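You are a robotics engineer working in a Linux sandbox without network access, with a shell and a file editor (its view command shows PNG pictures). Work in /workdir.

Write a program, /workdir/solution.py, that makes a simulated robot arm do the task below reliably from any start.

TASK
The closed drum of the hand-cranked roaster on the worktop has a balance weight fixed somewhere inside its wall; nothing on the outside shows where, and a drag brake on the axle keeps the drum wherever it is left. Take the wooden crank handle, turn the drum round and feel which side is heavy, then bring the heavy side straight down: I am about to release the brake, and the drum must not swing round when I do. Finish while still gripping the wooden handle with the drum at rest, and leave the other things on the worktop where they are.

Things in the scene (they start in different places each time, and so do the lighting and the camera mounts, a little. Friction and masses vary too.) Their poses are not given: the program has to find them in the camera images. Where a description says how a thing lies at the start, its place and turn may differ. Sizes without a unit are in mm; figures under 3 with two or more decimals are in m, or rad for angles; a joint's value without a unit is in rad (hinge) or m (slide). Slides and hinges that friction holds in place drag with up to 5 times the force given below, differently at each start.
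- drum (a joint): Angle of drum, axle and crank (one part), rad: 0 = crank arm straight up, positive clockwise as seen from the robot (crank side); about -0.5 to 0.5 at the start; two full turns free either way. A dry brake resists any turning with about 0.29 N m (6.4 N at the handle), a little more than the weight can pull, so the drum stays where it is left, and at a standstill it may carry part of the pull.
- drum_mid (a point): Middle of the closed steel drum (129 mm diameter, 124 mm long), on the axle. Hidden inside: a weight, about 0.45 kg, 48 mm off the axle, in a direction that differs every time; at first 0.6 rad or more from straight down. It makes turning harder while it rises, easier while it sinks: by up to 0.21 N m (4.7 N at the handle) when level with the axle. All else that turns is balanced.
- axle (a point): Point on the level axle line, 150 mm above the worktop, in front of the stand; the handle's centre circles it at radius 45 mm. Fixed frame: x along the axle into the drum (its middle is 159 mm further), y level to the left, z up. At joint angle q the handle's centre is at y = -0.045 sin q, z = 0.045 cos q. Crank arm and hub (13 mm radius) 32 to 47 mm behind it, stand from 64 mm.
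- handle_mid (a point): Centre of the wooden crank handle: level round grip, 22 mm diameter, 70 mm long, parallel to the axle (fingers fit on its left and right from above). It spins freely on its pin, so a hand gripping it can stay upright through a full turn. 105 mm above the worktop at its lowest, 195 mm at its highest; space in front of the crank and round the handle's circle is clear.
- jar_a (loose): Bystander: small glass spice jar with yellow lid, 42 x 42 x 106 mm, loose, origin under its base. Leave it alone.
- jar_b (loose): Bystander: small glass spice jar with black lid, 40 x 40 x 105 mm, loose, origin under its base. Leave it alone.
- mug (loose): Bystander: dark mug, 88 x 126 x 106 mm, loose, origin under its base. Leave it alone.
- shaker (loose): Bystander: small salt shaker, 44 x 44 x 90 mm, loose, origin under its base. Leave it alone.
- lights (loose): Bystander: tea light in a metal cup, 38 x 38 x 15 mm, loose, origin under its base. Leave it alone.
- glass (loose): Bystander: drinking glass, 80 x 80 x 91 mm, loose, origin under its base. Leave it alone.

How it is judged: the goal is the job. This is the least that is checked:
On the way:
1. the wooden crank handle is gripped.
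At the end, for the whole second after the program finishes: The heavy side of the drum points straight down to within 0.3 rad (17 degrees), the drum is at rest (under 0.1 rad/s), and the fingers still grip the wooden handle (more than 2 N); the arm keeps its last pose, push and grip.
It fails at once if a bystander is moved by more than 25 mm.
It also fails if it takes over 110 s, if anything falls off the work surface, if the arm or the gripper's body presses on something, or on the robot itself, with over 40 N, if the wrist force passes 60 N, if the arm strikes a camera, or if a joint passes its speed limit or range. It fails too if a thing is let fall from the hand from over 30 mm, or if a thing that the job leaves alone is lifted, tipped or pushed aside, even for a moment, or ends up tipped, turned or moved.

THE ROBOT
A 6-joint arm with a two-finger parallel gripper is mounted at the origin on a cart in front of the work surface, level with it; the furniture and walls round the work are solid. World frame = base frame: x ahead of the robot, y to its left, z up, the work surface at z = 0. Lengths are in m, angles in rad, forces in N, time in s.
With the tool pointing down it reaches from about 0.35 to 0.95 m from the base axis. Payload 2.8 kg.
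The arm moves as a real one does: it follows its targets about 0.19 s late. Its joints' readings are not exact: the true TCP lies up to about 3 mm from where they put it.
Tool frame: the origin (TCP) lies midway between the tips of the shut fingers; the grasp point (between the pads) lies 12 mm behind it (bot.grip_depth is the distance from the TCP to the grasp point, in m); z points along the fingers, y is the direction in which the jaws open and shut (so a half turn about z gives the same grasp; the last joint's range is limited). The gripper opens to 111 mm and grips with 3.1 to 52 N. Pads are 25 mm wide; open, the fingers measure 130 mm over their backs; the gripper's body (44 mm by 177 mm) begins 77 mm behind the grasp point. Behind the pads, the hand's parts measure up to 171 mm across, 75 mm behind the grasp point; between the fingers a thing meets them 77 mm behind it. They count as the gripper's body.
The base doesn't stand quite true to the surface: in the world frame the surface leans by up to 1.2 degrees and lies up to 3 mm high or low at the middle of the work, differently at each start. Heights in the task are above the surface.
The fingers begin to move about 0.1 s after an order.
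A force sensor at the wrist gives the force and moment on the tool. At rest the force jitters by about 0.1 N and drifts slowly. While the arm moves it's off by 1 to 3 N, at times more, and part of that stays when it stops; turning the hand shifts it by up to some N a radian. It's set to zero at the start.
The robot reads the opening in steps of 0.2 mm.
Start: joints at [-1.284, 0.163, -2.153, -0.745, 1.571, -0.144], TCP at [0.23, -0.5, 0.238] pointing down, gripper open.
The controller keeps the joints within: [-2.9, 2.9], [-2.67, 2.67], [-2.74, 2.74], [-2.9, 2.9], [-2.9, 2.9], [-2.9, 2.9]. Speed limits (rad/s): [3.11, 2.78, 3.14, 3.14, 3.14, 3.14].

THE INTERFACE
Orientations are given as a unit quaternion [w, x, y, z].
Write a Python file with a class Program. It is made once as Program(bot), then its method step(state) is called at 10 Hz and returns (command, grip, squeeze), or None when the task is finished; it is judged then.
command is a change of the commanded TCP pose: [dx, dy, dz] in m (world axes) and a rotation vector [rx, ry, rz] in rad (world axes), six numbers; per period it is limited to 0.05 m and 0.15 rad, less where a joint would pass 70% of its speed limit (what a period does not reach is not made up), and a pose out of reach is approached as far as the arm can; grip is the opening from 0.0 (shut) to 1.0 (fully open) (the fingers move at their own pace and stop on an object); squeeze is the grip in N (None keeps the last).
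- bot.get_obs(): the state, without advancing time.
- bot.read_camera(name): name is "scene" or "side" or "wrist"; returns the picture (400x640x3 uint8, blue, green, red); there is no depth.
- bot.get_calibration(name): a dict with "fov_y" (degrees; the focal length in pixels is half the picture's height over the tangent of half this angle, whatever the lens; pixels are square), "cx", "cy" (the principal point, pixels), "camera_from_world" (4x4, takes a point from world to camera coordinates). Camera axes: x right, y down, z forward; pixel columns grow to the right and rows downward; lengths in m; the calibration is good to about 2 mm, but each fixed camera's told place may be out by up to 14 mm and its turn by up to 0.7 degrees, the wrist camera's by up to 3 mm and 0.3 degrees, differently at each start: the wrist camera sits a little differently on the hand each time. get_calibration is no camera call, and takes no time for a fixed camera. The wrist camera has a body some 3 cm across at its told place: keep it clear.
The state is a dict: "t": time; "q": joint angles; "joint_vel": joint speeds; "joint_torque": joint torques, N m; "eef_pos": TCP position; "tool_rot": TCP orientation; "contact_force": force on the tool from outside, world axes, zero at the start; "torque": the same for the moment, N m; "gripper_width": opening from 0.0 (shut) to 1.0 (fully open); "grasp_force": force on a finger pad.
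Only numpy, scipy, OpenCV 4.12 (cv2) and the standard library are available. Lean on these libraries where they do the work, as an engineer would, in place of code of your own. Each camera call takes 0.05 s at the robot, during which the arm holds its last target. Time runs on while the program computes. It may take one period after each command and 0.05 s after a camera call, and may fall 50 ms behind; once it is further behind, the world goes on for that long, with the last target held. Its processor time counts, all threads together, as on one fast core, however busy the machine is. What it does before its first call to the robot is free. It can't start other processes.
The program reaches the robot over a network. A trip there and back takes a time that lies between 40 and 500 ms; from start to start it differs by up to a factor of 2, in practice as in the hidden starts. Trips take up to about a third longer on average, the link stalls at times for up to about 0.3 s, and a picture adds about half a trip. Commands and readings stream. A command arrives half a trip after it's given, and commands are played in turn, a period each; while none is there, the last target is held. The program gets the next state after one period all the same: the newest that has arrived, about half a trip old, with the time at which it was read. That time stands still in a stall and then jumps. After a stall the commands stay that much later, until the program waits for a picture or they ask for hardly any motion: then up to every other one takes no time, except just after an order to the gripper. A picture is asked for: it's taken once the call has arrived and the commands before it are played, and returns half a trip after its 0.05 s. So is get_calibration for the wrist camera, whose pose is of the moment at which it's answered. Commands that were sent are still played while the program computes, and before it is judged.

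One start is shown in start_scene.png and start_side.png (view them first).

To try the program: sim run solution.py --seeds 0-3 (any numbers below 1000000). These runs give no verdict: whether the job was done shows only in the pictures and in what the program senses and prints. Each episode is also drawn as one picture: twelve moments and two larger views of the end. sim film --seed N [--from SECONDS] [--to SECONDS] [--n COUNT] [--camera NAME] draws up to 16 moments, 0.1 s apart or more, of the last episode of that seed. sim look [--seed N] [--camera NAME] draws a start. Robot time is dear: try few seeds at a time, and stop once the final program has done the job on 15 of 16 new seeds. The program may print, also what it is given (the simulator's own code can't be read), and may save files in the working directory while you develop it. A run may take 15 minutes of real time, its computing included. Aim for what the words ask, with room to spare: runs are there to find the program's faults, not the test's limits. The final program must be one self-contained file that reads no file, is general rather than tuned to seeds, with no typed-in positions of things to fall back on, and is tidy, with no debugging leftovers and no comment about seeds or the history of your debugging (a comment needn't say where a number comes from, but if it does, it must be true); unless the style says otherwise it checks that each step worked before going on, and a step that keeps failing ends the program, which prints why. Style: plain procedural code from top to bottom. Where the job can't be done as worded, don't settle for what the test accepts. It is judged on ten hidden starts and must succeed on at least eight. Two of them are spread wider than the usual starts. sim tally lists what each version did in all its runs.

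View /workdir/start_scene.png

View /workdir/start_side.png

```bash
cd /workdir; ls -la; sim --help; sim run --help; sim look --help; sim film --help; nproc
```

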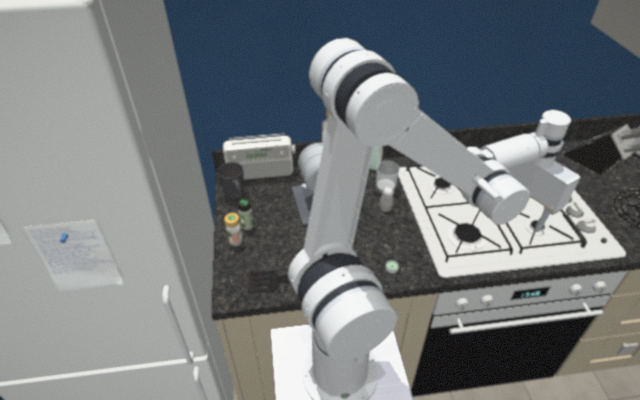

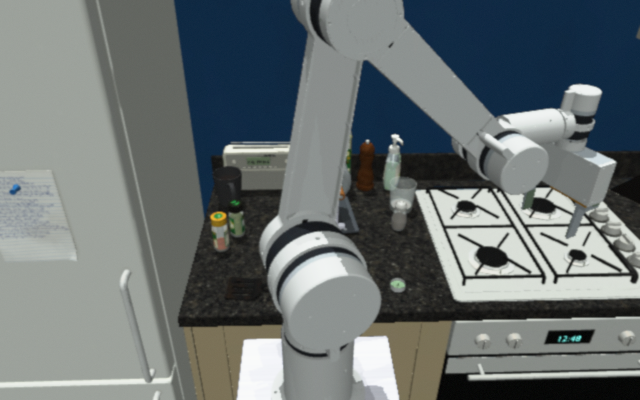

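```text
total 732
drwxr-xr-x  3 agent agent   4096 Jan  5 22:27 .
drwxr-xr-x 23 root  root    4096 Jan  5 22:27 ..
drwxr-xr-x  2 agent agent   4096 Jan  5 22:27 pics
-rw-r--r--  1 agent agent 408087 Jan  1  1970 start_scene.png
-rw-r--r--  1 agent agent 323894 Jan  1  1970 start_side.png
usage: sim [-h] {run,look,film,tally} ...

positional arguments:
  {run,look,film,tally}

options:
  -h, --help            show this help message and exit
usage: sim run [-h] [--seeds SEEDS] [--film] program

positional arguments:
  program

options:
  -h, --help     show this help message and exit
  --seeds SEEDS
  --film
usage: sim look [-h] [--seed SEED] [--camera CAMERA]

options:
  -h, --help       show this help message and exit
  --seed SEED
  --camera CAMERA
usage: sim film [-h] [--seed SEED] [--from START] [--to STOP] [--n N]
                [--camera CAMERA]

options:
  -h, --help       show this help message and exit
  --seed SEED
  --from START
  --to STOP
  --n N
  --camera CAMERA
4
```

```bash
cd /workdir; for s in 1 2 3 4; do sim look --seed $s; done; sim look --seed 1 --camera wrist; ls pics; sim tally
```

```text
picture: /workdir/pics/look_1.png
picture: /workdir/pics/look_2.png
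picture: /workdir/pics/look_3.png
picture: /workdir/pics/look_4.png
picture: /workdir/pics/look_5.png
look_1.png
look_2.png
look_3.png
look_4.png
look_5.png
no runs yet
```

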